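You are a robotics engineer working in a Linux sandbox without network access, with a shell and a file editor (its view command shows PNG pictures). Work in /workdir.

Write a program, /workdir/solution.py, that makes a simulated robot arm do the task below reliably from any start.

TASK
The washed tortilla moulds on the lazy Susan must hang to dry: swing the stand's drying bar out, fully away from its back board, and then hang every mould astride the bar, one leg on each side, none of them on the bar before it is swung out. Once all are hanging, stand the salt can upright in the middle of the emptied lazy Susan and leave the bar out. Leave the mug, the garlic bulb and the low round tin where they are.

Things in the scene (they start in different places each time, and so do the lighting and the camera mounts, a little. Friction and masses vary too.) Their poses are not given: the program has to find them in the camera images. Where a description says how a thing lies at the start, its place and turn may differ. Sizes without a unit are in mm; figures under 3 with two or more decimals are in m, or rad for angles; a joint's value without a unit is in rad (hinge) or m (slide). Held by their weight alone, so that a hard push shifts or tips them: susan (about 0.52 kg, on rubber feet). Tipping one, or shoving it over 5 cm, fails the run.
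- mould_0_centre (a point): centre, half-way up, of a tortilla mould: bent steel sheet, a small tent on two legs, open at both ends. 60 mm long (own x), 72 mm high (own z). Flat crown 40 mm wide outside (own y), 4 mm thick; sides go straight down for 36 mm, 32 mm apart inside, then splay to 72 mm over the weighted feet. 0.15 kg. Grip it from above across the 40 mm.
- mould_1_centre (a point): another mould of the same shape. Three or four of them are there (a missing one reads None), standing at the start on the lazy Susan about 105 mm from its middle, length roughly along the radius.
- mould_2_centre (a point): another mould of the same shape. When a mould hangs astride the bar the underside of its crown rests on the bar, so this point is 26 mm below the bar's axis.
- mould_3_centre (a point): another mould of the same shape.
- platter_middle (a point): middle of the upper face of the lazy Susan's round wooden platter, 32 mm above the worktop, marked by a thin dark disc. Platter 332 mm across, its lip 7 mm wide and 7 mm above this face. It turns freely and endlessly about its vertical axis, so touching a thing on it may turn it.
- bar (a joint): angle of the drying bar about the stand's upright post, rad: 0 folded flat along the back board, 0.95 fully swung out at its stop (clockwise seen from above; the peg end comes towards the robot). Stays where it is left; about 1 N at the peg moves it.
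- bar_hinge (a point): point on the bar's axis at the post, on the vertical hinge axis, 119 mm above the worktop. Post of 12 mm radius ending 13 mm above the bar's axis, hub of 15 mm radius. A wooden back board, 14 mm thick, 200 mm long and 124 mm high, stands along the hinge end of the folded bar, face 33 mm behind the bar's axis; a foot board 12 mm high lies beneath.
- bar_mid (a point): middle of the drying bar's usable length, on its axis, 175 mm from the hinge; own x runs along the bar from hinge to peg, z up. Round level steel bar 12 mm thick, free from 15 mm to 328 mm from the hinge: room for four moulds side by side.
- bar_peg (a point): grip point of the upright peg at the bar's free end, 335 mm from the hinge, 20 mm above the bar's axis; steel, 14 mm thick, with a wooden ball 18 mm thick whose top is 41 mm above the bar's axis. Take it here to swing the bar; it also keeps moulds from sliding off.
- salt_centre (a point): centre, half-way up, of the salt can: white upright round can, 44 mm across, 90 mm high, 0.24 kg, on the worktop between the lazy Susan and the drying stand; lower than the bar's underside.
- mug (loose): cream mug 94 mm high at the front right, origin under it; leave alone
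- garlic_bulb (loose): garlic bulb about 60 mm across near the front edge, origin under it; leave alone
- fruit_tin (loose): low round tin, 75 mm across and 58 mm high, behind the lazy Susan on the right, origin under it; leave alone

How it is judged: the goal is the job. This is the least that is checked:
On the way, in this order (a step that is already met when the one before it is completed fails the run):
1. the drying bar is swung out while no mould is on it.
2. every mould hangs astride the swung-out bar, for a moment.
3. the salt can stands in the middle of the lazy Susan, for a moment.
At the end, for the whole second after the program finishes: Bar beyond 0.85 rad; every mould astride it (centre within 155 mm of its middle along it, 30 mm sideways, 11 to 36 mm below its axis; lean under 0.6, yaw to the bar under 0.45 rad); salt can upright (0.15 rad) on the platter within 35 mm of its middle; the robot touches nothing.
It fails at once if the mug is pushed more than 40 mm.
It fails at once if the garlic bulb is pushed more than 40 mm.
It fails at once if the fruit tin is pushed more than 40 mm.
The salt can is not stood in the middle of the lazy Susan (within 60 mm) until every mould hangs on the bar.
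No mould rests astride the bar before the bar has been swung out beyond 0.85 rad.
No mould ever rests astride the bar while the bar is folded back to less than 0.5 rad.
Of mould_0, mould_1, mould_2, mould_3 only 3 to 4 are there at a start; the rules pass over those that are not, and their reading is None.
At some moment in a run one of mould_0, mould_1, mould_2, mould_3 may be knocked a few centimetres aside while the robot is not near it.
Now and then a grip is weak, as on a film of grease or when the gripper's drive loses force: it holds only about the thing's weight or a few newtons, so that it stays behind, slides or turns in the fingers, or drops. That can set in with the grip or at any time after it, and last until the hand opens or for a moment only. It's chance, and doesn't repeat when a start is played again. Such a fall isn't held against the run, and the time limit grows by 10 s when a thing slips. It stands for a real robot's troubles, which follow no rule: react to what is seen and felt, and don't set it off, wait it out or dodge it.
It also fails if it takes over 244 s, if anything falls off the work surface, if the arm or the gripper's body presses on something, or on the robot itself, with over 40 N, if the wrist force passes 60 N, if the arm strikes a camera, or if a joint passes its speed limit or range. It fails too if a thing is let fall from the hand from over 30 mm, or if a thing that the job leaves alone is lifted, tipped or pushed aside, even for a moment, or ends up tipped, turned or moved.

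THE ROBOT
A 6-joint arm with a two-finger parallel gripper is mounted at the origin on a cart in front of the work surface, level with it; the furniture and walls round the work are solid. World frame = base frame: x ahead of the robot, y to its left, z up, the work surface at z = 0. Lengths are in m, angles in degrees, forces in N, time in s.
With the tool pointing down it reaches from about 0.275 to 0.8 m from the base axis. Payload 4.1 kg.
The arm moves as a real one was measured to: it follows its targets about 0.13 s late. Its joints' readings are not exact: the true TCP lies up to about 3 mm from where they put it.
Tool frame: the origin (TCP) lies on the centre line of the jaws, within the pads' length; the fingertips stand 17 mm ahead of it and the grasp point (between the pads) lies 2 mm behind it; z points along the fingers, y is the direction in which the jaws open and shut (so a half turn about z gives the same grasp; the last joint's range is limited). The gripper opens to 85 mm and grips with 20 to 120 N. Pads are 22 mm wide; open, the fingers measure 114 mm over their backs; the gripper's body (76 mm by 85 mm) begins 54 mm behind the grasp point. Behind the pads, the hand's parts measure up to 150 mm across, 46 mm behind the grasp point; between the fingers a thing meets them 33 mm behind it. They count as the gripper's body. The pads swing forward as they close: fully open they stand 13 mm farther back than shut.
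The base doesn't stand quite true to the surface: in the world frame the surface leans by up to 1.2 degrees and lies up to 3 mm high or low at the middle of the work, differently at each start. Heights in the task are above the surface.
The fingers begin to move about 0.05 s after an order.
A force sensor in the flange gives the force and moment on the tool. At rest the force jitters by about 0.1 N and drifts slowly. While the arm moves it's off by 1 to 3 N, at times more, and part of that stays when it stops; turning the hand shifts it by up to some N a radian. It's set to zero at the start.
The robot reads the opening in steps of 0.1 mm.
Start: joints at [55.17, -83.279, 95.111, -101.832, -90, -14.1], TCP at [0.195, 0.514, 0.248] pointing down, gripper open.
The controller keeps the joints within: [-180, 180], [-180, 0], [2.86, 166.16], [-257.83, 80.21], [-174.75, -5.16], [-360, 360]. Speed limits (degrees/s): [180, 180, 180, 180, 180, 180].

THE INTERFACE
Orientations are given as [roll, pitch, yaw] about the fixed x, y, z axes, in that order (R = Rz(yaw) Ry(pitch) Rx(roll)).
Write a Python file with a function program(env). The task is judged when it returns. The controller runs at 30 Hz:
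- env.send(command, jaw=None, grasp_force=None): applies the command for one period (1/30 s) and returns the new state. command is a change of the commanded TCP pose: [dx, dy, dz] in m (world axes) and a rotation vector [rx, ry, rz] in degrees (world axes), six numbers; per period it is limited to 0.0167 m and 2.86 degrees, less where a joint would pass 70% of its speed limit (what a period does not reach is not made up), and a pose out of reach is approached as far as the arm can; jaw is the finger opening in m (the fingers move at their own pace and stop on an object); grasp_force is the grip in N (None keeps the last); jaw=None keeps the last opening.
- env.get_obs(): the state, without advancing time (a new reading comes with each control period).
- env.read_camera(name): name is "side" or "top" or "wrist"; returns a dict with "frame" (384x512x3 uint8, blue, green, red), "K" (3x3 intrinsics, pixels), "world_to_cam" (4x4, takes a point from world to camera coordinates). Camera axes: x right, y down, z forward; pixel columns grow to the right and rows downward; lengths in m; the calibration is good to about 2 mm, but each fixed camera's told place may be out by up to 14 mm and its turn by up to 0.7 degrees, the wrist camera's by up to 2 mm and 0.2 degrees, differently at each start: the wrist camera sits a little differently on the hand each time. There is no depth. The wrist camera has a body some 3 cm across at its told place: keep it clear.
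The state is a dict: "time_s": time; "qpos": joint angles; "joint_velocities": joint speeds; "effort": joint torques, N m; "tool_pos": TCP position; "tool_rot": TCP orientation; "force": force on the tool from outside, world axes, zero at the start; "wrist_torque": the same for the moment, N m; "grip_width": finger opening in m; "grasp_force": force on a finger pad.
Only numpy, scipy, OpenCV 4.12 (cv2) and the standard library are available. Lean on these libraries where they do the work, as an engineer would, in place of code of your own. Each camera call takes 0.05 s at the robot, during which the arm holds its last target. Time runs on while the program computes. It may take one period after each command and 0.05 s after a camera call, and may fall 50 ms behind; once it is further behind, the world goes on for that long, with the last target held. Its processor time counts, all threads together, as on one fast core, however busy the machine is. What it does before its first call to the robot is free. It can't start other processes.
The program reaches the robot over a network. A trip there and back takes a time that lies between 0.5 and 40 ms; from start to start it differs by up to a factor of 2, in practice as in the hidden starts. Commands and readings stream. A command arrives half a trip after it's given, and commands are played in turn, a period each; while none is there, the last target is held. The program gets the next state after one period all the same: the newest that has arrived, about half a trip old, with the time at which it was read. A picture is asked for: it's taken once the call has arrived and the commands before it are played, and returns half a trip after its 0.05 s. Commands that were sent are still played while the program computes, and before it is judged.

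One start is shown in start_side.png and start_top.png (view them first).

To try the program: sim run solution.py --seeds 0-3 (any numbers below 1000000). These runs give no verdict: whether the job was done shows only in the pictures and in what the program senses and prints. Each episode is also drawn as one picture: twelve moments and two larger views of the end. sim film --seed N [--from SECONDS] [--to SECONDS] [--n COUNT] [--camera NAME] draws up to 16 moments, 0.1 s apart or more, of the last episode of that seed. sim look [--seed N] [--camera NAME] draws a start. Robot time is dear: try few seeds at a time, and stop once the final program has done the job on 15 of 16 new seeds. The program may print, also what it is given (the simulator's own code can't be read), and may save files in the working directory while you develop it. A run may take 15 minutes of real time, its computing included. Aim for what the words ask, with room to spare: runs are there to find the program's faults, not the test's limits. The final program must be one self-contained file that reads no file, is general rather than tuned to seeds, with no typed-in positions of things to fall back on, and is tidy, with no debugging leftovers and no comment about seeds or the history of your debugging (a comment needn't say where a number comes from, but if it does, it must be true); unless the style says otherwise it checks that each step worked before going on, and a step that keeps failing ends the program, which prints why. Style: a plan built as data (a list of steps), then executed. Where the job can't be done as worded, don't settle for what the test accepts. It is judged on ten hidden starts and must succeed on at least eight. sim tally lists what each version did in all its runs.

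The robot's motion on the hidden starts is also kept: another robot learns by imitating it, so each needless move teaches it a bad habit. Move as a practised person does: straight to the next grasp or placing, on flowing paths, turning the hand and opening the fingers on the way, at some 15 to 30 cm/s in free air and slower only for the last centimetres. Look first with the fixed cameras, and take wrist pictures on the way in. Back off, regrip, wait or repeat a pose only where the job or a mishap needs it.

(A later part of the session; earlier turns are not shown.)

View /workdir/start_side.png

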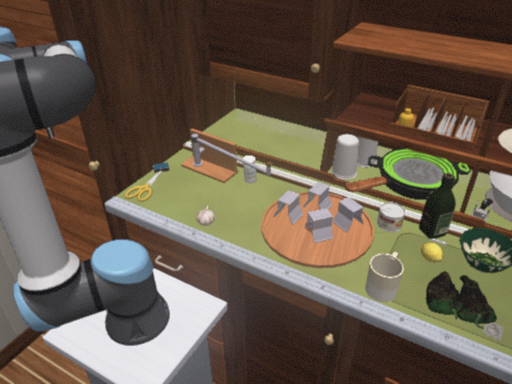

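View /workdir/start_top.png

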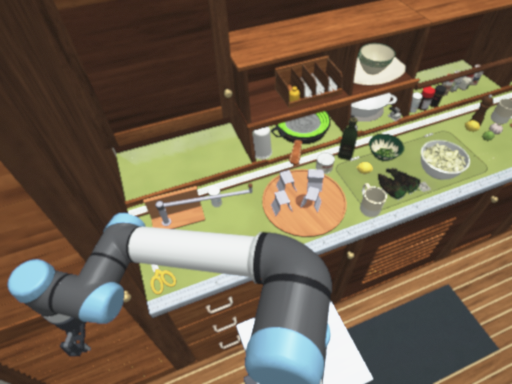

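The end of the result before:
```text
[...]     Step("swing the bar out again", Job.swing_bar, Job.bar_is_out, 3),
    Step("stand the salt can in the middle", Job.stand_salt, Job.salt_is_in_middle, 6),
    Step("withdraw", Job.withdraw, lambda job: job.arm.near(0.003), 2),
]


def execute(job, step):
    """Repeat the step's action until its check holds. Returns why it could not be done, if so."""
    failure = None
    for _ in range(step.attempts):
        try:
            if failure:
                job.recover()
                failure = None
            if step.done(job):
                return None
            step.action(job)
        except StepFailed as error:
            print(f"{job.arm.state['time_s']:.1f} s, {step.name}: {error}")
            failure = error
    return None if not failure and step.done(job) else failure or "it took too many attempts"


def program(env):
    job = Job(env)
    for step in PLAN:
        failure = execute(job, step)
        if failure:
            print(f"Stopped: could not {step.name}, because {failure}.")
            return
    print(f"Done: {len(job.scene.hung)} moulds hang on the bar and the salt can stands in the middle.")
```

```bash
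cd /workdir; ls -t logs | head -8; for f in $(ls -t logs | head -4); do echo == $f; python3 show.py logs/$f | grep -v "track_stand\|^.* track " | cut -c1-230 | tail -45; done
```

```bash
cd /workdir; cat show.py dv.py still.py; sim tally | tail -30
```

```text
r21337933.pkl
r21305410.pkl
r21303196.pkl
r21181692.pkl
r21177735.pkl
r21174430.pkl
r21148498.pkl
r21074053.pkl
== r21337933.pkl
7.38 feel #4 True (array([0.2832, 0.0582, 0.1463]), array([ 5.1588, -4.7084, -0.7457]))
7.68 swing_bar #5 None 
8.82 sight_mould #6 mould0[ 0.3688 -0.2078  0.0652  3.2375  0.0007 -0.0053  0.    ] q0.69 
9.14 sight_mould #7 mould0[ 0.3691 -0.2072  0.065   3.2493  0.0026 -0.0061  0.    ] q0.69 
9.18 track_platter #7 None platter[ 0.4392 -0.2728  0.032   0.      0.      0.      0.    ] q0.72
9.31 find_moulds #7 [] 
10.28 take #7 None (array([0.   , 0.   , 0.019]), 0.039664, 29.541614893823862)
10.28 >> hang_mould
11.24 FORCED DROP 0.26 [ 0.4067 -0.0939  0.2005]
11.74 !! hang_mould StepFailed('the load slipped from the fingers')
11.74 >> recover
11.74 >> search
12.82 find_stray #8 mould0[ 0.4218 -0.0323  0.0354  0.2275 -0.006   0.002   0.    ] q0.84 
12.82 search #8 mould0[ 0.4218 -0.0323  0.0354  0.2275 -0.006   0.002   0.    ] q0.84 
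12.82 note mould0[ 0.4218 -0.0323  0.0354  0.2275 -0.006   0.002   0.    ] q0.84 lean 0.01 [ 0.2733  0.1517 -0.0821]
12.82 recover #8 None 
12.93 sight_mould #9 mould0[ 0.4222 -0.0315  0.0351  0.2247 -0.0021  0.0005  0.    ] q0.83 
13.41 sight_mould #10 mould0[ 0.4219 -0.0334  0.034   0.2302 -0.0036 -0.0008  0.    ] q0.64 
15.57 take #10 None (array([-0.   ,  0.   ,  0.019]), 0.039664, 27.60011237114668)
15.57 >> hang_mould
16.88 FORCED DROP 0.6 [0.4725 0.1133 0.2046]
17.02 track_load #11 [ 0.0003 -0.0005  0.0176] (np.float64(-0.006), np.float64(0.89))
17.02 check_grip #11 0.002 
17.38 !! feel StepFailed('the load slipped from the fingers')
17.38 !! set_down StepFailed('the load slipped from the fingers')
17.38 !! hang_mould StepFailed('the load slipped from the fingers')
17.38 >> recover
17.38 >> search
24.26 find_stray #12 mould0[ 0.4937  0.1924  0.0965  0.7814 -0.0834 -0.0745  0.    ] q0.69 
24.26 search #12 mould0[ 0.4937  0.1924  0.0965  0.7814 -0.0834 -0.0745  0.    ] q0.69 
24.26 note mould0[ 0.4937  0.1924  0.0965  0.7814 -0.0834 -0.0745  0.    ] q0.69 lean 0.11 [ 0.0854  0.0077 -0.0228]
24.26 recover #12 None 
26.14 sight_mould #13 mould0[ 0.5026 -0.2454  0.0657  0.4501 -0.0068 -0.0057  0.    ] q0.61 
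26.38 sight_mould #14 mould0[ 0.503  -0.2454  0.0644  0.4634 -0.0097 -0.0034  0.    ] q0.78 
26.38 find_moulds #14 [] 
27.35 take #14 None (array([0.   , 0.   , 0.019]), 0.039664, 28.813242204487324)
27.35 >> hang_mould
29.16 track_load #15 [ 0.0007 -0.0004  0.0168] (np.float64(-0.01), np.float64(0.94))
29.16 check_grip #15 0.002 
29.32 FORCED DROP 0.89 [0.4413 0.121  0.2061]
29.82 !! feel StepFailed('the load slipped from the fingers')
29.82 !! set_down StepFailed('the load slipped from the fingers')
29.82 !! hang_mould StepFailed('the load slipped from the fingers')
29.82 >> recover
29.82 >> search
== r21305410.pkl
0.46 find_stand #1 stand[ 0.6364  0.284   0.119  -1.5476  0.      0.      0.0671] q0.00 
0.49 find_platter #1 platter[ 0.5093 -0.1857  0.032   0.      0.      0.      0.    ] q0.00 
0.59 find_salt #1 salt[0.4824 0.1386 0.045  0.     0.     0.     0.    ] q0.00 
0.59 find_garlic #1 other[0.3958 0.0044 0.022  0.     0.     0.     0.    ] q0.00 
1.26 find_moulds #1 [mould0[ 0.4362 -0.1859  0.0691  1.7454 -0.0029 -0.0022  0.    ] q0.88, mould0[ 0.5329 -0.2946  0.0689 -0.0995 -0.0011 -0.0022  0.    ] q0.85, mould0[ 0.5184 -0.1087  0.0679  0.7571 -0.0001 -0.003   0.    ] q0.
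2.76 look_round #3 None (array([0.0017, 0.0095, 0.    ]), np.float64(-0.022))
2.76 >> clear_salt
4.54 take #4 None (array([0.   , 0.   , 0.023]), 0.042179999999999995, 19.92336317372974)
5.06 track_load #5 [-0.0013  0.0009  0.026 ] (np.float64(0.082), np.float64(1.0))
5.06 check_grip #5 0.004 
6.69 feel #5 True (array([0.5188, 0.0795, 0.0674]), array([-0.4298,  0.8061,  5.4378]))
6.86 set_down #5 [0.5199 0.08   0.0413] 
7.51 note salt[ 0.5211  0.0854  0.0432  1.209  -0.0021 -0.0021  0.    ] q0.76 lean 0.00 [ 0.2147 -0.1068 -0.0654]
7.51 clear_salt #6 None 
7.51 >> swing_bar
12.29 feel #7 True (array([0.3618, 0.1043, 0.1418]), array([ 7.1196, -4.8169, -1.3955]))
12.61 swing_bar #8 None 
13.69 sight_mould #9 mould0[ 0.5164 -0.1081  0.0676  0.7836 -0.0067 -0.0101  0.    ] q0.78 
14.04 sight_mould #10 mould0[ 0.5157 -0.108   0.0681  0.7754 -0.0074 -0.0086  0.    ] q0.79 
14.07 track_platter #10 None platter[ 0.5051 -0.1822  0.032   0.      0.      0.      0.    ] q0.58
14.38 find_moulds #10 [] 
15.18 take #10 None (array([-0.   ,  0.   ,  0.019]), 0.039812, 24.18825253844261)
15.18 >> hang_mould
16.82 track_load #11 [0.0007 0.0012 0.0173] (np.float64(0.013), np.float64(0.91))
16.82 check_grip #11 0.002 
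16.99 FORCED DROP 0.88 [0.5767 0.2196 0.1985]
17.49 !! feel StepFailed('the load slipped from the fingers')
17.49 !! set_down StepFailed('the load slipped from the fingers')
17.49 !! hang_mould StepFailed('the load slipped from the fingers')
17.49 >> recover
17.49 >> search
== r21303196.pkl
0.47 find_stand #1 stand[ 0.6288  0.2654  0.119  -1.6496  0.      0.      0.0383] q0.00 
0.50 find_platter #1 platter[ 0.4553 -0.22    0.032   0.      0.      0.      0.    ] q0.00 
0.57 find_salt #1 salt[0.6659 0.0358 0.045  0.     0.     0.     0.    ] q0.00 
0.60 find_garlic #1 other[0.4259 0.0676 0.022  0.     0.     0.     0.    ] q0.00 
0.97 find_moulds #1 [mould0[ 0.396  -0.2598  0.0687  1.1119  0.0023 -0.0024  0.    ] q0.80, mould0[ 0.4202 -0.1337  0.0686  1.7522  0.0007 -0.0006  0.    ] q0.86, mould0[ 0.5276 -0.2773  0.0684  1.6134  0.0002 -0.001   0.    ] q0.
2.54 look_round #2 None (array([-0.0066, -0.0245,  0.    ]), np.float64(0.15660977226860054))
2.54 >> swing_bar
7.09 feel #3 True (array([0.3286, 0.0716, 0.1486]), array([ 4.3527, -3.4396, -0.4985]))
7.43 swing_bar #4 None 
9.15 find_moulds #5 [mould0[ 0.4685 -0.1414  0.069   1.2536 -0.003  -0.01    0.    ] q0.77, mould0[ 0.3885 -0.24    0.0679  0.5626  0.0035  0.0032  0.    ] q0.61, mould0[ 0.5597 -0.2435  0.0682  1.5108 -0.004  -0.0022  0.    ] q0.
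9.15 sight_mould #5 mould0[ 0.4685 -0.1414  0.069   1.2536 -0.003  -0.01    0.    ] q0.77 
9.27 sight_mould #6 mould0[ 0.4767 -0.1415  0.0692  1.1416 -0.0042 -0.0165  0.    ] q0.95 
9.75 sight_mould #7 mould0[ 0.4825 -0.1427  0.0708  1.0852 -0.0047 -0.0225  0.    ] q0.97 
10.20 sight_mould #8 mould0[ 0.4862 -0.144   0.0709  1.0456 -0.0026 -0.0206  0.    ] q0.86 
10.62 sight_mould #9 mould0[ 0.4868 -0.1452  0.0695  1.0388 -0.0082 -0.0203  0.    ] q0.86 
10.65 track_platter #9 None platter[ 0.4603 -0.2329  0.032   0.      0.      0.      0.    ] q0.71
12.62 take #9 None (array([0.   , 0.   , 0.019]), 0.039664, 27.580122462604777)
12.62 >> hang_mould
14.43 track_load #10 [-0.0003  0.0014  0.0175] (np.float64(0.003), np.float64(0.91))
14.43 check_grip #10 0.002 
14.77 FORCED DROP 0.96 [0.5582 0.1968 0.2017]
15.27 !! feel StepFailed('the load slipped from the fingers')
15.27 !! set_down StepFailed('the load slipped from the fingers')
15.27 !! hang_mould StepFailed('the load slipped from the fingers')
15.27 >> recover
15.27 >> search
15.30 !! search StepFailed('the hand ran into something')
15.30 !! recover StepFailed('the hand ran into something')
15.30 >> recover
15.30 >> search
== r21181692.pkl
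11.82 find_stray #7 mould0[ 0.5404 -0.1737  0.0684  0.9244 -0.003  -0.0054  0.    ] q0.85 
11.82 search #7 mould0[ 0.5404 -0.1737  0.0684  0.9244 -0.003  -0.0054  0.    ] q0.85 
11.82 note mould0[ 0.5404 -0.1737  0.0684  0.9244 -0.003  -0.0054  0.    ] q0.85 lean 0.01 [ 0.3442  0.2975 -0.0512]
11.82 recover #7 None 
11.93 sight_mould #8 mould0[ 0.5404 -0.1737  0.0685  0.9227 -0.0017 -0.0064  0.    ] q0.89 
12.38 sight_mould #9 mould0[ 0.5403 -0.1734  0.0684  0.9235 -0.0022 -0.0053  0.    ] q0.84 
14.38 take #9 None (array([0.   , 0.   , 0.019]), 0.039664, 28.358580619096756)
14.38 >> hang_mould
16.36 track_load #10 [-0.0002  0.0002  0.0185] (np.float64(-0.009), np.float64(0.89))
16.36 check_grip #10 0.002 
17.93 feel #10 True (array([0.5844, 0.2314, 0.119 ]), array([-1.679 ,  0.0235,  9.4294]))
18.09 set_down #10 [0.5843 0.2313 0.1   ] 
18.23 note mould0[ 0.584   0.231   0.1014 -2.4934  0.0277 -0.0022  0.    ] q0.87 lean 0.03 [ 0.0665  0.     -0.0245]
18.23 hang_mould #11 None (array([0.0665]), '[mould0[ 0.5397 -0.2767  0.0675  1.3882 -0.0015 -0.0017  0.    ] q0.61, mould0[ 0.4364 -0.2371  0.0675  2.2221  0.      0.      0.    ] q0.00]')
20.52 sight_mould #12 mould0[ 0.5424 -0.275   0.0677  1.4243 -0.0022 -0.003   0.    ] q0.79 
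20.55 find_moulds #12 [] 
20.97 sight_mould #13 mould0[ 0.5422 -0.2753  0.0671  1.4325 -0.0013 -0.0073  0.    ] q0.86 
21.93 take #13 None (array([0.   , 0.   , 0.019]), 0.039664, 28.401503339409828)
21.93 >> hang_mould
23.92 track_load #14 [-0.0002  0.0005  0.0183] (np.float64(-0.007), np.float64(0.91))
23.92 check_grip #14 0.002 
25.65 feel #14 True (array([0.5275, 0.1878, 0.118 ]), array([-1.4256,  0.0603, 10.4963]))
25.82 set_down #14 [0.5273 0.1876 0.099 ] 
25.96 note mould0[ 0.5281  0.1882  0.0996 -2.4938  0.0247 -0.0011  0.    ] q0.77 lean 0.02 [ 0.137   0.     -0.0265]
25.96 hang_mould #15 None (array([0.0665, 0.137 ]), '[mould0[ 0.4383 -0.2338  0.0687  2.2525  0.0025  0.0026  0.    ] q0.91]')
27.77 sight_mould #16 mould0[ 0.4385 -0.2349  0.0677  2.2591 -0.0035  0.0089  0.    ] q0.97 
27.90 find_moulds #16 [] 
28.25 sight_mould #17 mould0[ 0.4384 -0.235   0.0682  2.2556  0.0067  0.0039  0.    ] q0.88 
29.25 take #17 None (array([0.   , 0.   , 0.019]), 0.039664, 26.755373356863856)
29.25 >> hang_mould
31.03 track_load #18 [-0.0008  0.0004  0.0229] (np.float64(0.001), np.float64(0.6))
31.03 check_grip #18 0.004 
32.73 feel #18 True (array([0.4704, 0.1451, 0.1221]), array([0.0728, 0.0956, 5.8875]))
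32.90 set_down #18 [0.47   0.1443 0.0992] 
33.05 note mould0[ 0.4714  0.1453  0.0987 -2.4908  0.0115  0.0028  0.    ] q0.59 lean 0.01 [ 0.2083 -0.0001 -0.0258]
33.05 hang_mould #19 None (array([0.0665, 0.137 , 0.2083]), '[]')
33.05 >> look_for_more
33.16 find_moulds #20 [] 
33.16 look_for_more #20 None 
35.07 take #21 None (array([-0.   ,  0.   ,  0.023]), 0.042179999999999995, 19.73084940458648)
36.65 track_load #22 [-0.0001 -0.0002  0.0259] (np.float64(-0.016), np.float64(0.7))
36.65 check_grip #22 0.002 
38.12 feel #22 True (array([ 0.4948, -0.2076,  0.0979]), array([-0.545 ,  2.403 ,  6.9444]))
38.28 set_down #22 [ 0.4947 -0.2076  0.0749] 
39.00 note salt[ 0.4944 -0.2086  0.0747  0.6491  0.0067 -0.0016  0.    ] q0.76 lean 0.01 [ 0.4042  0.2959 -0.047 ]
```

```text
import pickle,sys,cv2,numpy as np
L=pickle.load(open(sys.argv[1],'rb'))
if len(sys.argv)==2: print('\n'.join(L['msgs']));sys.exit()
if sys.argv[2]=='t':
    np.set_printoptions(precision=4,suppress=True,linewidth=200)
    c=L['ticks'][0][2]['tool_pos'].copy()
    for cmd,j,o in L['ticks']:
        c=c+cmd[:3]
        if float(sys.argv[3])<=o['time_s']<=float(sys.argv[4]): print('%.3f'%o['time_s'],c,o['tool_pos'],o['force'].round(1),round(j,3),round(o['grip_width'],4),round(o['grasp_force'],1))
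    sys.exit()
if sys.argv[2]=='p':
    t=np.array([o['time_s'] for _,_,o in L['ticks']]);p=np.array([o['tool_pos'] for _,_,o in L['ticks']]);F=np.array([o['force'] for _,_,o in L['ticks']])
    v=np.r_[0,np.linalg.norm(np.diff(p,axis=0),axis=1)/np.maximum(np.diff(t),1e-3)]
    W=1900;im=np.full((1300,W,3),255,np.uint8);X=t/t[-1]*(W-20)
    def pl(y,y0,k,col):
        cv2.line(im,(0,y0),(W,y0),(200,200,200));cv2.polylines(im,[np.c_[X,y0-y*k].astype(np.int32)],False,col,1,cv2.LINE_AA)
    pl(v,200,600,(0,0,0));pl(p[:,2],420,700,(255,0,0));pl(np.linalg.norm(F,axis=1),600,5,(0,0,255));pl(np.array([o['grip_width'] for _,_,o in L['ticks']]),720,1200,(0,128,0));pl(np.array([o['grasp_force'] for _,_,o in L['ticks']]),720,1,(128,0,128))
    for s in L['shots']: x=int(s['obs']['time_s']/t[-1]*(W-20));cv2.line(im,(x,200),(x,215),(0,0,255))
    for k in range(0,int(t[-1]),2): cv2.putText(im,str(k),(int(k/t[-1]*(W-20)),740),0,.4,(0,0,0))
    cv2.polylines(im,[np.c_[550-p[:,1]*1000,1450-p[:,0]*1000].astype(np.int32)],False,(0,0,0),1,cv2.LINE_AA)
    cv2.polylines(im,[np.c_[1500-p[:,1]*1000,1300-p[:,2]*1000].astype(np.int32)],False,(0,0,0),1,cv2.LINE_AA)
    cv2.imwrite('/tmp/p.png',im);sys.exit()
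ids=eval(sys.argv[2]);ims=[]
for i in ids:
    if i>=len(L['shots']):break
    s=L['shots'][i];im=s['frame'].copy()
    for k,kind,pose,q,p,P in L['fits']:
        if k==i:
            u=p@P[:,:3].T+P[:,3];u=u[:,:2]/np.maximum(u[:,2:],.02)
            for a in u: cv2.circle(im,tuple(np.clip(a*8,-9999,9999).astype(int).tolist()),6,(0,0,255) if q>.55 else (255,0,255),-1,cv2.LINE_AA,3)
    cv2.putText(im,'#%d %.1f'%(i,s['obs']['time_s']),(3,15),0,.5,(255,255,255));ims.append(im)
ims+=[ims[0]*0]*(-len(ims)%4)
cv2.imwrite('/tmp/a.png',np.vstack([np.hstack(ims[i:i+4]) for i in range(0,len(ims),4)]))
import pickle,glob
np.set_printoptions(precision=4,suppress=True,linewidth=160)
def draw(im,view,th,f=1,off=(0,0),col=(0,0,255)):
    p,_=th.outline(view.eye,th.pose);v=~th.hides(p,view.eye)
    for q in view.project(p[v]): cv2.circle(im,tuple(np.round(((q-off+.5)*f-.5)*8).astype(int).clip(-99999,99999).tolist()),8,col,-1,cv2.LINE_AA,3)
def up(im,f): return cv2.resize(im,None,fx=f,fy=f,interpolation=cv2.INTER_CUBIC)
def grid(ims,n,path='/tmp/a.png'):
    ims=list(ims)+[ims[0]*0]*(-len(ims)%n)
    cv2.imwrite(path,np.vstack([np.hstack(ims[i:i+n]) for i in range(0,len(ims),n)]))
nop=lambda:None
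d0=pickle.load(open(sorted(glob.glob('data/*.pkl'))[0],'rb'))
T=np.eye(4);T[:3,:3]=Rotation.from_euler('xyz',d0['obs']['tool_rot'],degrees=True).as_matrix();T[:3,3]=d0['obs']['tool_pos']
CT=d0['wrist']['world_to_cam']@T
def W(s):
    v=View(s,nop);T=v.camera@CT
    v.mask([(0,c@T[:3,:3].T+T[:3,3]) for c in finger_parts(s['obs']['grip_width'])],2);return v
import pickle,sys,cv2,numpy as np
rows=[]
for f in sys.argv[1:]:
    L=pickle.load(open(f,'rb'));S=[s for s in L['shots'] if s['name']=='side'];a,b=S[0]['frame'],S[-1]['frame']
    d=np.clip(cv2.GaussianBlur(cv2.absdiff(a,b),(0,0),.8).astype(int)*4,0,255).astype(np.uint8)
    t=[s for s in L['shots'] if s['name']=='top'][-1]['frame']
    im=np.hstack([x[115:315,130:430] for x in (b,d)]+[t[110:310,110:410]]);cv2.putText(im,f[-12:-4],(2,12),0,.45,(255,255,255));rows.append(im)
rows+=[rows[0]*0]*(len(rows)%2)
cv2.imwrite('/tmp/s.png',np.vstack([np.hstack(rows[i:i+2]) for i in range(0,len(rows),2)]))
version 1, grab.py: 2 runs, on seeds 0-1; peak wrist force 0 N, highest fall 0 mm, largest shift of a thing to be left alone 0 mm
version 2, fly.py: 2 runs, on seeds 2-3; peak wrist force 2 N, highest fall 0 mm, largest shift of a thing to be left alone 0 mm
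version 3, grab.py: 36 runs, on seeds 4-39; peak wrist force 0 N, highest fall 0 mm, largest shift of a thing to be left alone 0 mm
version 4, dev.py: 1 runs, on seeds 2; peak wrist force 23 N, highest fall 0 mm, largest shift of a thing to be left alone 0 mm
version 5, dev.py: 1 runs, on seeds 2; peak wrist force 53 N, highest fall 0 mm, largest shift of a thing to be left alone 0 mm
version 6, dev.py: 4 runs, on seeds 0-3; peak wrist force 50 N, highest fall 1 mm, largest shift of a thing to be left alone 0 mm
version 7, dev.py: 8 runs, on seeds 4-11; peak wrist force 64 N, highest fall 1 mm, largest shift of a thing to be left alone 0 mm
version 8, dev.py: 8 runs, on seeds 8,11-17; peak wrist force 17 N, highest fall 1 mm, largest shift of a thing to be left alone 0 mm
version 9, drop.py: 4 runs, on seeds 18-21; peak wrist force 65 N, highest fall 126 mm, largest shift of a thing to be left alone 134 mm
The program as it stands hasn't run.
```

```bash
cd /workdir; python3 show.py logs/r21303196.pkl t 14.5 15.6; for f in $(ls -t logs | head -30); do python3 show.py logs/$f | grep -H --label=$f "slipped" | grep hang_mould\\\|salt | head -2; done; cat > /tmp/gf.py <<'E'
import pickle,glob,numpy as np,os
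for f in sorted(glob.glob('logs/*.pkl'),key=os.path.getmtime)[-26:]:
    L=pickle.load(open(f,'rb'))
    segs=[];cur=[]
    for c,j,o in L['ticks']:
        if j==0: cur.append((o['time_s'],o['grip_width'],o['grasp_force']))
        elif cur: segs.append(np.array(cur));cur=[]
    print(f,' | '.join('%.0fs w%.1f-%.1f F%.0f/%.0f'%(s[0,0],s[14:,1].min()*1e3,s[14:,1].max()*1e3,s[14:,2].min(),np.median(s[14:,2])) for s in segs if len(s)>16))
E
python3 /tmp/gf.py
```

```text
14.500 [0.5538 0.1755 0.205 ] [0.5474 0.1446 0.2048] [ 0.4 -1.5 -0.5] 0.0 0.0397 27.2
14.533 [0.5553 0.183  0.205 ] [0.5488 0.151  0.2048] [ 1.4 -2.2 -0.1] 0.0 0.0397 27.2
14.567 [0.5567 0.1896 0.2048] [0.5504 0.1582 0.2049] [-0.1  0.1 -0.2] 0.0 0.0397 27.2
14.600 [0.5578 0.1953 0.204 ] [0.552  0.1657 0.2049] [ 0.5  2.4 -1.2] 0.0 0.0397 27.2
14.633 [0.5586 0.1998 0.2026] [0.5535 0.1732 0.2049] [-1.5  2.6 -0.4] 0.0 0.0397 27.2
14.667 [0.5593 0.2032 0.2002] [0.5549 0.1802 0.2047] [-0.2  1.7 -2.7] 0.0 0.0397 27.2
14.700 [0.5597 0.2056 0.197 ] [0.5562 0.1866 0.2042] [-1.1  1.  -0.9] 0.0 0.0397 27.2
14.733 [0.5599 0.2071 0.1927] [0.5573 0.1921 0.2033] [-0.8 -0.4 -2.7] 0.0 0.0397 27.2
14.767 [0.56   0.2079 0.1875] [0.5582 0.1968 0.2017] [ 0.5  0.6 -0.9] 0.0 0.0397 27.2
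14.800 [0.56   0.2082 0.1816] [0.5589 0.2005 0.1993] [-0.4  2.1  0.6] 0.052 0.0397 27.2
14.833 [0.56   0.2083 0.1751] [0.5593 0.2032 0.1961] [0.8 1.7 0.6] 0.052 0.0397 27.2
14.867 [0.56   0.2084 0.1685] [0.5597 0.2052 0.192 ] [0.9 2.  2.5] 0.052 0.042 0.0
14.900 [0.56   0.2084 0.1623] [0.56   0.2065 0.1872] [1.  0.1 0.1] 0.052 0.0468 0.0
14.933 [0.56   0.2084 0.1568] [0.5601 0.2073 0.1817] [0.8 0.8 0.5] 0.052 0.0511 0.0
14.967 [0.56   0.2084 0.152 ] [0.5601 0.2078 0.1759] [1.  0.1 0.2] 0.052 0.0519 0.0
15.000 [0.56   0.2084 0.148 ] [0.5601 0.208  0.1699] [ 0.4  0.6 -0.4] 0.052 0.0519 0.0
15.033 [0.56   0.2084 0.1447] [0.5601 0.2082 0.1642] [ 1.  -0.8 -1.5] 0.052 0.0519 0.0
15.067 [0.56   0.2084 0.1422] [0.5601 0.2083 0.1589] [ 1.7 -0.2  0.8] 0.0 0.0519 0.0
15.100 [0.56   0.2084 0.1401] [0.56   0.2083 0.1541] [1.  0.1 0.8] 0.0 0.0519 0.0
15.133 [0.56   0.2084 0.1385] [0.56   0.2083 0.1501] [ 1.1  1.1 -0.7] 0.0 0.0496 0.0
15.167 [0.56   0.2084 0.1371] [0.56   0.2083 0.1467] [ 2.5 -0.1 -0.7] 0.0 0.045 0.0
15.200 [0.56   0.2084 0.1358] [0.5599 0.2085 0.144 ] [1.5 0.3 0.6] 0.0 0.04 0.1
15.233 [0.56   0.2084 0.1345] [0.56   0.2084 0.1417] [0.6 0.3 0.2] 0.0 0.0351 0.0
15.267 [0.56   0.2084 0.1331] [0.56   0.2084 0.1396] [ 1.6  1.5 -1. ] 0.0 0.03 0.0
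15.300 [0.56   0.2084 0.132 ] [0.5601 0.2085 0.1383] [-9.7  2.  29.4] 0.062 0.0272 23.9
15.333 [0.5592 0.2087 0.1412] [0.5606 0.2088 0.1379] [-12.4   2.7  41.6] 0.062 0.0272 28.7
r21337933.pkl:11.74 !! hang_mould StepFailed('the load slipped from the fingers')
r21337933.pkl:17.38 !! hang_mould StepFailed('the load slipped from the fingers')
r21305410.pkl:17.49 !! hang_mould StepFailed('the load slipped from the fingers')
r21303196.pkl:15.27 !! hang_mould StepFailed('the load slipped from the fingers')
r21181692.pkl:10.67 !! hang_mould StepFailed('the load slipped from the fingers')
logs/r19519315.pkl 
logs/r19649305.pkl 10s w39.5-39.5 F46/46 | 17s w39.4-39.4 F45/45 | 24s w39.5-39.5 F46/46
logs/r20081338.pkl 9s w39.7-39.7 F27/27 | 16s w39.7-39.7 F28/28 | 23s w39.7-39.7 F28/28 | 28s w42.8-42.8 F21/21
logs/r20085318.pkl 9s w39.7-39.7 F29/29 | 16s w39.7-39.7 F28/28 | 22s w39.7-39.7 F28/28 | 29s w42.0-42.3 F20/21
logs/r20090702.pkl 9s w39.8-39.8 F23/23 | 15s w39.8-39.8 F23/23 | 21s w39.7-39.7 F27/27 | 27s w39.5-40.0 F8/28 | 32s w41.7-42.0 F20/21
logs/r20101883.pkl 12s w39.7-39.7 F28/28 | 19s w39.7-39.7 F29/29 | 26s w39.7-39.7 F28/28 | 34s w39.7-39.7 F29/29 | 39s w42.6-42.6 F21/21
logs/r20366274.pkl 9s w39.7-39.7 F26/26 | 16s w39.7-39.7 F26/26 | 23s w39.8-39.8 F23/23 | 30s w42.3-42.3 F21/21
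logs/r20370561.pkl 10s w39.7-39.7 F29/29 | 17s w39.7-39.7 F28/28 | 24s w39.7-39.7 F29/29 | 30s w42.9-42.9 F21/21
logs/r20383950.pkl 10s w39.7-39.7 F26/26 | 17s w39.7-39.7 F28/28 | 24s w39.7-39.7 F28/28 | 31s w41.6-41.9 F19/21
logs/r20385546.pkl 9s w39.7-39.7 F28/28 | 16s w39.7-39.7 F28/28 | 23s w39.7-39.7 F28/28 | 30s w39.7-39.7 F29/29 | 37s w42.5-42.5 F21/21
logs/r20471440.pkl 10s w39.7-39.7 F29/29 | 18s w39.7-39.7 F29/29 | 26s w39.7-39.7 F29/29 | 34s w42.5-42.5 F21/21
logs/r20489846.pkl 10s w39.7-39.7 F28/28 | 17s w39.7-39.7 F25/25 | 24s w39.7-39.7 F25/25 | 31s w39.7-39.7 F27/27 | 37s w33.6-42.6 F0/6 | 41s w42.5-42.5 F21/21
logs/r20523905.pkl 10s w39.7-39.7 F27/27 | 17s w31.4-39.8 F0/8 | 20s w39.7-39.7 F29/29 | 27s w39.7-39.7 F29/29 | 34s w39.7-39.7 F26/26 | 41s w41.7-42.2 F20/22
logs/r21058505.pkl 10s w39.7-39.7 F29/29 | 18s w39.7-39.7 F28/28 | 26s w39.7-39.7 F29/29 | 32s w42.5-42.5 F21/21
logs/r21063750.pkl 10s w39.7-39.7 F28/28 | 20s w39.7-39.7 F29/29 | 28s w39.7-39.7 F28/28 | 33s w42.8-42.8 F21/21
logs/r21070255.pkl 10s w39.7-39.7 F28/28 | 18s w39.7-39.7 F26/26 | 25s w39.7-39.7 F26/26 | 32s w39.7-39.7 F27/27 | 38s w42.0-42.0 F21/21
logs/r21074053.pkl 10s w39.7-39.7 F28/28 | 17s w39.7-39.7 F29/29 | 24s w39.7-39.7 F29/29 | 31s w39.7-39.7 F28/28 | 37s w42.6-42.6 F21/21
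logs/r21148498.pkl 10s w39.7-39.7 F28/28 | 17s w39.7-39.7 F28/28 | 25s w39.7-39.7 F29/29 | 32s w39.7-39.7 F28/28 | 39s w42.8-42.8 F21/21
logs/r21174430.pkl 9s w39.7-39.7 F28/28 | 17s w39.7-39.8 F10/27 | 25s w39.7-39.7 F26/26 | 31s w41.7-42.0 F20/21
logs/r21177735.pkl 10s w39.7-39.7 F28/28 | 16s w39.7-39.7 F28/28 | 23s w39.7-39.7 F27/27 | 31s w39.7-39.7 F28/29 | 43s w42.2-42.2 F21/21
logs/r21181692.pkl 10s w29.0-40.0 F0/4 | 14s w39.7-39.7 F28/28 | 22s w39.7-39.7 F28/28 | 29s w39.7-39.8 F11/27 | 35s w42.0-42.0 F21/21
logs/r21303196.pkl 12s w39.7-39.7 F27/27
logs/r21305410.pkl 4s w42.2-42.2 F21/21 | 15s w39.8-39.8 F23/23
logs/r21337933.pkl 10s w39.7-39.7 F29/29 | 15s w39.7-39.7 F27/27 | 27s w39.7-39.7 F28/29
```

```bash
cd /workdir; python3 show.py logs/r21181692.pkl t 9.3 10.8 | cut -c1-7,32-; echo; python3 show.py logs/r20523905.pkl t 17.0 18.5| cut -c1-7,32-; echo;  python3 show.py logs/r20489846.pkl t 36.9 38.3| cut -c1-7,32-; python3 - <<'E'
import pickle,numpy as np
for f in ('r20090702','r21174430','r21181692'):
    L=pickle.load(open('/workdir/logs/%s.pkl'%f,'rb'))
    print(f,[(round(o['time_s'],2),round(o['grasp_force']),round(o['tool_pos'][2],3)) for c,j,o in L['ticks'] if j==0 and 0.039<o['grip_width']<0.0402 and o['grasp_force']<17])
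E
```

```text
9.300 [ [ 0.5395 -0.1725  0.1734] [1.4 0.2 1.5] 0.062 0.062 0.0
9.333 [ [ 0.5406 -0.1737  0.1677] [ 2.3 -0.2  1.3] 0.062 0.062 0.0
9.367 [ [ 0.5413 -0.1745  0.1616] [1.2 0.1 1.5] 0.062 0.062 0.0
9.400 [ [ 0.5417 -0.1751  0.1555] [ 0.2 -1.4  2.2] 0.062 0.062 0.0
9.433 [ [ 0.542  -0.1754  0.1494] [ 0.3 -0.9  2. ] 0.062 0.062 0.0
9.467 [ [ 0.5422 -0.1755  0.1433] [ 0.4 -0.   1.2] 0.062 0.062 0.0
9.500 [ [ 0.5423 -0.1756  0.1373] [-0.1  0.4  0.9] 0.062 0.062 0.0
9.533 [ [ 0.5423 -0.1756  0.1313] [ 0.8 -1.4  0.9] 0.062 0.062 0.0
9.567 [ [ 0.5424 -0.1756  0.1253] [ 0.6 -0.8  1.7] 0.062 0.062 0.0
9.600 [ [ 0.5424 -0.1756  0.1194] [-0.6 -1.3  2. ] 0.062 0.062 0.0
9.633 [ [ 0.5423 -0.1755  0.1136] [ 0.  -0.7 -0.5] 0.062 0.062 0.0
9.667 [ [ 0.5423 -0.1755  0.1083] [-0.1 -1.  -0. ] 0.062 0.062 0.0
9.700 [ [ 0.5422 -0.1755  0.1034] [ 0.9  0.  -0.3] 0.062 0.062 0.0
9.733 [ [ 0.5422 -0.1754  0.0992] [-0.1  1.1  0.6] 0.062 0.062 0.0
9.767 [ [ 0.5421 -0.1754  0.0958] [0.5 0.8 0. ] 0.062 0.062 0.0
9.800 [ [ 0.5421 -0.1754  0.0931] [ 0.6  0.1 -0.2] 0.062 0.062 0.0
9.833 [ [ 0.5421 -0.1754  0.0913] [ 0.7 -1.3  0.6] 0.062 0.062 0.0
9.867 [ [ 0.5421 -0.1754  0.09  ] [ 0.4 -0.4  0.9] 0.0 0.062 0.0
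9.900 [ [ 0.5421 -0.1754  0.0892] [ 0.  -0.3  1. ] 0.0 0.062 0.0
9.933 [ [ 0.5421 -0.1754  0.0887] [0.4 0.3 1.2] 0.0 0.0596 0.0
9.967 [ [ 0.5422 -0.1754  0.0885] [0.4 0.5 1.2] 0.0 0.0549 0.0
10.000 ] [ 0.5422 -0.1754  0.0883] [0.3 0.3 1.8] 0.0 0.05 0.0
10.033 ] [ 0.5422 -0.1754  0.0882] [-0.2  0.5  1.7] 0.0 0.0451 0.0
10.067 ] [ 0.5422 -0.1754  0.0882] [-2.7  2.9  3.6] 0.0 0.0401 2.4
10.100 ] [ 0.5423 -0.1755  0.0883] [0.5 0.6 3.2] 0.0 0.0397 28.4
10.133 ] [ 0.5423 -0.1755  0.0883] [0.3 0.7 3.1] 0.0 0.0397 28.4
10.167 ] [ 0.5423 -0.1755  0.0883] [0.1 0.6 3. ] 0.0 0.0397 28.4
10.200 ] [ 0.5423 -0.1755  0.0883] [0.3 0.8 3.3] 0.0 0.0397 28.4
10.233 ] [ 0.5423 -0.1755  0.0883] [0.4 0.5 2.7] 0.0 0.0397 28.4
10.267 ] [ 0.5423 -0.1754  0.0884] [0.7 0.9 1.4] 0.0 0.0397 28.3
10.300 ] [ 0.5422 -0.1754  0.0887] [ 0.5  0.6 -0. ] 0.0 0.0397 28.1
10.333 ] [ 0.5421 -0.1754  0.0893] [ 0.5  0.6 -0.3] 0.0 0.0398 11.8
10.367 ] [ 0.5421 -0.1753  0.0905] [ 0.9 -1.7  0.4] 0.0 0.04 6.2
10.400 ] [ 0.5421 -0.1753  0.0924] [-0.2 -0.2 -0.7] 0.0 0.04 5.3
10.433 ] [ 0.542  -0.1753  0.0951] [ 0.7 -0.  -1. ] 0.0 0.04 4.9
10.467 ] [ 0.5421 -0.1753  0.0987] [ 0.8 -1.  -1.4] 0.0 0.04 4.3
10.500 ] [ 0.5421 -0.1752  0.103 ] [ 0.8 -0.5 -1.9] 0.0 0.04 3.7
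10.533 ] [ 0.5422 -0.1748  0.1082] [ 0.9 -1.2 -1.3] 0.0 0.04 3.1
10.567 ] [ 0.5423 -0.1739  0.1141] [ 1.4 -1.1 -0.2] 0.0 0.04 2.4
10.600 ] [ 0.5426 -0.1724  0.1205] [-0.6  0.5  0.2] 0.0 0.0395 0.9
10.633 ] [ 0.5429 -0.1701  0.1274] [-0.4 -0.9 -0.6] 0.0 0.0342 0.0
10.667 ] [ 0.5433 -0.1668  0.1344] [ 0.6 -1.6 -0.3] 0.0 0.029 0.0
10.700 ] [ 0.5438 -0.1625  0.1416] [ 1.  -2.5 -0.4] 0.062 0.0237 0.0
10.733 ] [ 0.5445 -0.1571  0.1488] [-0.1 -0.6  1.1] 0.062 0.0184 0.0
10.767 ] [ 0.5452 -0.1508  0.1561] [1.  0.1 0.2] 0.062 0.0194 0.0
10.800 ] [ 0.546  -0.1438  0.1634] [-0.2  1.2  0.2] 0.062 0.0241 0.0

17.025 ] [ 0.522  -0.1546  0.0868] [1.5 1.4 2.5] 0.0 0.0406 24.9
17.058 ] [ 0.522  -0.1546  0.0869] [0.7 0.2 1.7] 0.0 0.0398 15.0
17.092 ] [ 0.5219 -0.1545  0.0869] [1.8 0.7 0.6] 0.0 0.0397 30.0
17.125 ] [ 0.5218 -0.1545  0.0871] [ 0.7  0.9 -0.8] 0.0 0.0398 18.6
17.158 ] [ 0.5218 -0.1545  0.0876] [ 0.8  1.4 -0.7] 0.0 0.0398 12.9
17.192 ] [ 0.5217 -0.1544  0.0887] [ 2.   1.3 -0.8] 0.0 0.0398 11.3
17.225 ] [ 0.5217 -0.1544  0.0904] [ 1.5  1.9 -1.6] 0.0 0.0398 10.7
17.258 ] [ 0.5217 -0.1544  0.0929] [ 1.1  1.4 -2.3] 0.0 0.0398 9.8
17.292 ] [ 0.5217 -0.1542  0.0962] [ 0.5  1.7 -2.4] 0.0 0.0398 8.7
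17.325 ] [ 0.5217 -0.154   0.1004] [ 0.4  0.2 -2.6] 0.0 0.0398 7.6
17.358 ] [ 0.5217 -0.1532  0.1054] [ 1.   0.1 -0.8] 0.0 0.0398 6.4
17.392 ] [ 0.5218 -0.1519  0.1111] [ 2.2 -1.  -0.5] 0.0 0.0398 5.2
17.425 ] [ 0.5219 -0.1498  0.1174] [ 3.8 -1.2  0.3] 0.0 0.0397 7.7
17.458 ] [ 0.5219 -0.1467  0.1242] [ 2.9 -0.4 -0.3] 0.0 0.0367 0.0
17.492 ] [ 0.522  -0.1426  0.1312] [ 3.2 -0.  -1.5] 0.0 0.0314 0.0
17.525 ] [ 0.5221 -0.1375  0.1383] [ 2.4  0.9 -0.5] 0.062 0.026 0.0
17.558 ] [ 0.5222 -0.1314  0.1456] [ 3.7  1.5 -1.7] 0.062 0.0207 0.0
17.592 ] [ 0.5222 -0.1244  0.1528] [ 0.9 -0.7 -1. ] 0.062 0.0194 0.0
17.625 ] [ 0.5223 -0.1168  0.1602] [-0.5  0.5 -1.9] 0.062 0.024 0.0
17.658 ] [ 0.5223 -0.1089  0.1675] [-1.9  1.3 -1.5] 0.062 0.0289 0.0
17.692 ] [ 0.5223 -0.1011  0.1748] [-1.2  1.9 -1.1] 0.062 0.0337 0.0
17.725 ] [ 0.5223 -0.0939  0.1821] [-0.5  1.3  0.8] 0.062 0.0388 0.0
17.758 ] [ 0.5221 -0.0875  0.1893] [0.3 1.5 1.1] 0.062 0.0438 0.0
17.792 ] [ 0.5219 -0.0824  0.1962] [1.9 3.7 0.4] 0.062 0.0487 0.0
17.825 ] [ 0.5214 -0.0789  0.2028] [2.5 4.7 2. ] 0.062 0.0537 0.0
17.858 ] [ 0.5207 -0.0771  0.2087] [ 1.9  4.5 -0.1] 0.062 0.0586 0.0
17.892 ] [ 0.5197 -0.0773  0.214 ] [ 2.6  2.4 -0.2] 0.062 0.0616 0.0
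17.925 ] [ 0.5184 -0.0792  0.2184] [2.4 2.2 0.2] 0.062 0.062 0.0
17.958 ] [ 0.5167 -0.0828  0.222 ] [2.8 3.3 1.5] 0.062 0.062 0.0
17.992 ] [ 0.5148 -0.0878  0.2248] [3.4 2.7 1.2] 0.062 0.062 0.0
18.025 ] [ 0.5127 -0.0938  0.2268] [2.6 2.8 1.8] 0.062 0.062 0.0
18.058 ] [ 0.5104 -0.1004  0.2281] [2.1 2.3 0.2] 0.062 0.062 0.0
18.092 ] [ 0.5081 -0.1071  0.2289] [1.7 1.7 0.4] 0.062 0.062 0.0
18.125 ] [ 0.506  -0.1136  0.2294] [2.  0.4 0.9] 0.062 0.062 0.0
18.158 ] [ 0.504  -0.1194  0.2297] [ 1.2 -0.3 -0.4] 0.062 0.062 0.0
18.192 ] [ 0.5022 -0.1245  0.2298] [ 1.3 -0.3  0. ] 0.062 0.062 0.0
18.225 ] [ 0.5008 -0.1287  0.2299] [ 1.2 -0.7 -0.7] 0.062 0.062 0.0
18.258 ] [ 0.4997 -0.132   0.2299] [0.8 0.6 0.1] 0.062 0.062 0.0
18.375 ] [ 0.4978 -0.1374  0.23  ] [1.3 0.9 0.6] 0.062 0.062 0.0
18.408 ] [ 0.4976 -0.1379  0.23  ] [1.6 2.  0.3] 0.062 0.062 0.0
18.442 ] [ 0.4975 -0.1382  0.23  ] [1.1 2.  0.2] 0.062 0.062 0.0
18.475 ] [ 0.4974 -0.1383  0.23  ] [1.4 1.6 0.1] 0.062 0.062 0.0

36.917 0.6039 0.1063 0.0871] [-1.  -2.  -0.9] 0.066 0.066 0.0
36.950 0.6039 0.1063 0.0817] [-0.9 -1.4 -1.4] 0.066 0.066 0.0
36.983 0.6038 0.1063 0.0772] [-0.4 -1.7  0.3] 0.066 0.066 0.0
37.017 0.6037 0.1063 0.0735] [-0.4 -1.  -0. ] 0.066 0.066 0.0
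37.050 0.6037 0.1063 0.0706] [-0.  -1.8 -0.6] 0.066 0.066 0.0
37.083 0.6037 0.1063 0.0685] [-1.6 -0.9 -0.6] 0.066 0.066 0.0
37.117 0.6038 0.1063 0.0672] [-0.7 -1.  -0.4] 0.0 0.066 0.0
37.150 0.6037 0.1063 0.0662] [-1.7 -1.2  0.6] 0.0 0.066 0.0
37.183 0.6038 0.1063 0.0657] [-0.8 -1.4 -0.1] 0.0 0.0647 0.0
37.217 0.6038 0.1063 0.0654] [-1.3 -1.8 -0.6] 0.0 0.0602 0.0
37.250 0.6038 0.1063 0.0653] [-1.1 -1.7 -0.1] 0.0 0.0554 0.0
37.283 0.6038 0.1063 0.0652] [-0.7 -1.2  0.1] 0.0 0.0505 0.0
37.317 0.6039 0.1063 0.0651] [-2.5  2.   1.1] 0.0 0.0454 0.9
37.350 0.6039 0.1063 0.0652] [-0.9 -1.4  2.3] 0.0 0.0422 20.1
37.383 0.604  0.1063 0.0652] [-0.9 -0.8  1.3] 0.0 0.0422 20.1
37.417 0.604  0.1063 0.0652] [-0.8 -0.6  1.3] 0.0 0.0422 20.1
37.450 0.604  0.1063 0.0652] [-1.2 -0.8  1.6] 0.0 0.0422 20.1
37.483 0.604  0.1063 0.0652] [-0.9 -0.9  1. ] 0.0 0.0422 20.1
37.517 0.604  0.1063 0.0652] [-1.  -0.8  0.2] 0.0 0.0422 20.2
37.550 0.6039 0.1063 0.0653] [-0.9 -1.  -0.9] 0.0 0.0422 20.1
37.583 0.6038 0.1063 0.0654] [-1.3 -0.5 -2.4] 0.0 0.0423 11.8
37.617 0.6037 0.1063 0.066 ] [-0.4 -1.7 -2.6] 0.0 0.0426 8.1
37.650 0.6037 0.1063 0.067 ] [ 0.1 -1.2 -2.3] 0.0 0.0426 7.0
37.683 0.6037 0.1063 0.0687] [-0.4 -1.2 -2.8] 0.0 0.0426 6.7
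37.717 0.6036 0.1063 0.0712] [-0.8 -0.8 -2.1] 0.0 0.0426 6.5
37.750 0.6036 0.1063 0.0746] [-0.7 -0.3 -2.7] 0.0 0.0426 6.3
37.783 0.6036 0.1062 0.0787] [-0.7 -0.4 -2.9] 0.0 0.0426 6.0
37.817 0.6036 0.106  0.0837] [ 0.1 -1.4 -2.9] 0.0 0.0426 5.7
37.850 0.6036 0.1054 0.0893] [-0.2  0.6 -1.8] 0.0 0.0426 3.1
37.883 0.6035 0.1044 0.0953] [-1.6  0.8 -1.2] 0.0 0.042 1.8
37.917 0.6032 0.1029 0.1013] [-1.2  0.4 -1.1] 0.0 0.0388 0.4
37.950 0.6029 0.1006 0.1071] [-0.2  0.2  1.1] 0.0 0.0336 0.0
37.983 0.6023 0.0976 0.1123] [-1.   0.3  0.2] 0.062 0.0283 0.0
38.017 0.6016 0.0939 0.1168] [-1.3 -0.4 -0.2] 0.062 0.0229 0.0
38.050 0.6008 0.0894 0.1205] [ 0.  -0.1  0.3] 0.062 0.0216 0.0
38.083 0.5997 0.0844 0.1235] [-1.6 -0.8 -1. ] 0.062 0.0262 0.0
38.117 0.5986 0.0791 0.1258] [-1.  -1.1 -1. ] 0.062 0.0311 0.0
38.150 0.5974 0.0736 0.1279] [-2.6  0.8 -0.6] 0.062 0.036 0.0
38.183 0.5964 0.0684 0.1299] [-1.1  0.4 -0.9] 0.062 0.041 0.0
38.217 0.5953 0.0636 0.1322] [ 0.  -0.  -1.2] 0.062 0.0459 0.0
38.250 0.5944 0.0594 0.1349] [-0.2 -0.7 -1.1] 0.062 0.0509 0.0
38.283 0.5936 0.056  0.1384] [-0.5 -1.  -0.7] 0.062 0.0558 0.0
r20090702 [(29.43, 14, np.float64(0.233)), (29.47, 9, np.float64(0.233)), (29.5, 8, np.float64(0.232))]
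r21174430 [(17.06, 15, np.float64(0.087)), (17.09, 11, np.float64(0.087)), (17.12, 10, np.float64(0.088))]
r21181692 [(10.07, 2, np.float64(0.088)), (10.33, 12, np.float64(0.089)), (10.37, 6, np.float64(0.09)), (10.4, 5, np.float64(0.092)), (10.43, 5, np.float64(0.095)), (10.47, 4, np.float64(0.099)), (10.5, 4, np.float64(0.103)), (10.53, 3, np.float64(0.108)), (10.57, 2, np.float64(0.114)), (10.6, 1, np.float64(0.121)), (14.32, 1, np.float64(0.088)), (21.87, 1, np.float64(0.086)), (29.18, 3, np.float64(0.087)), (30.08, 13, np.float64(0.195)), (30.12, 12, np.float64(0.2)), (30.15, 11, np.float64(0.204))]
```

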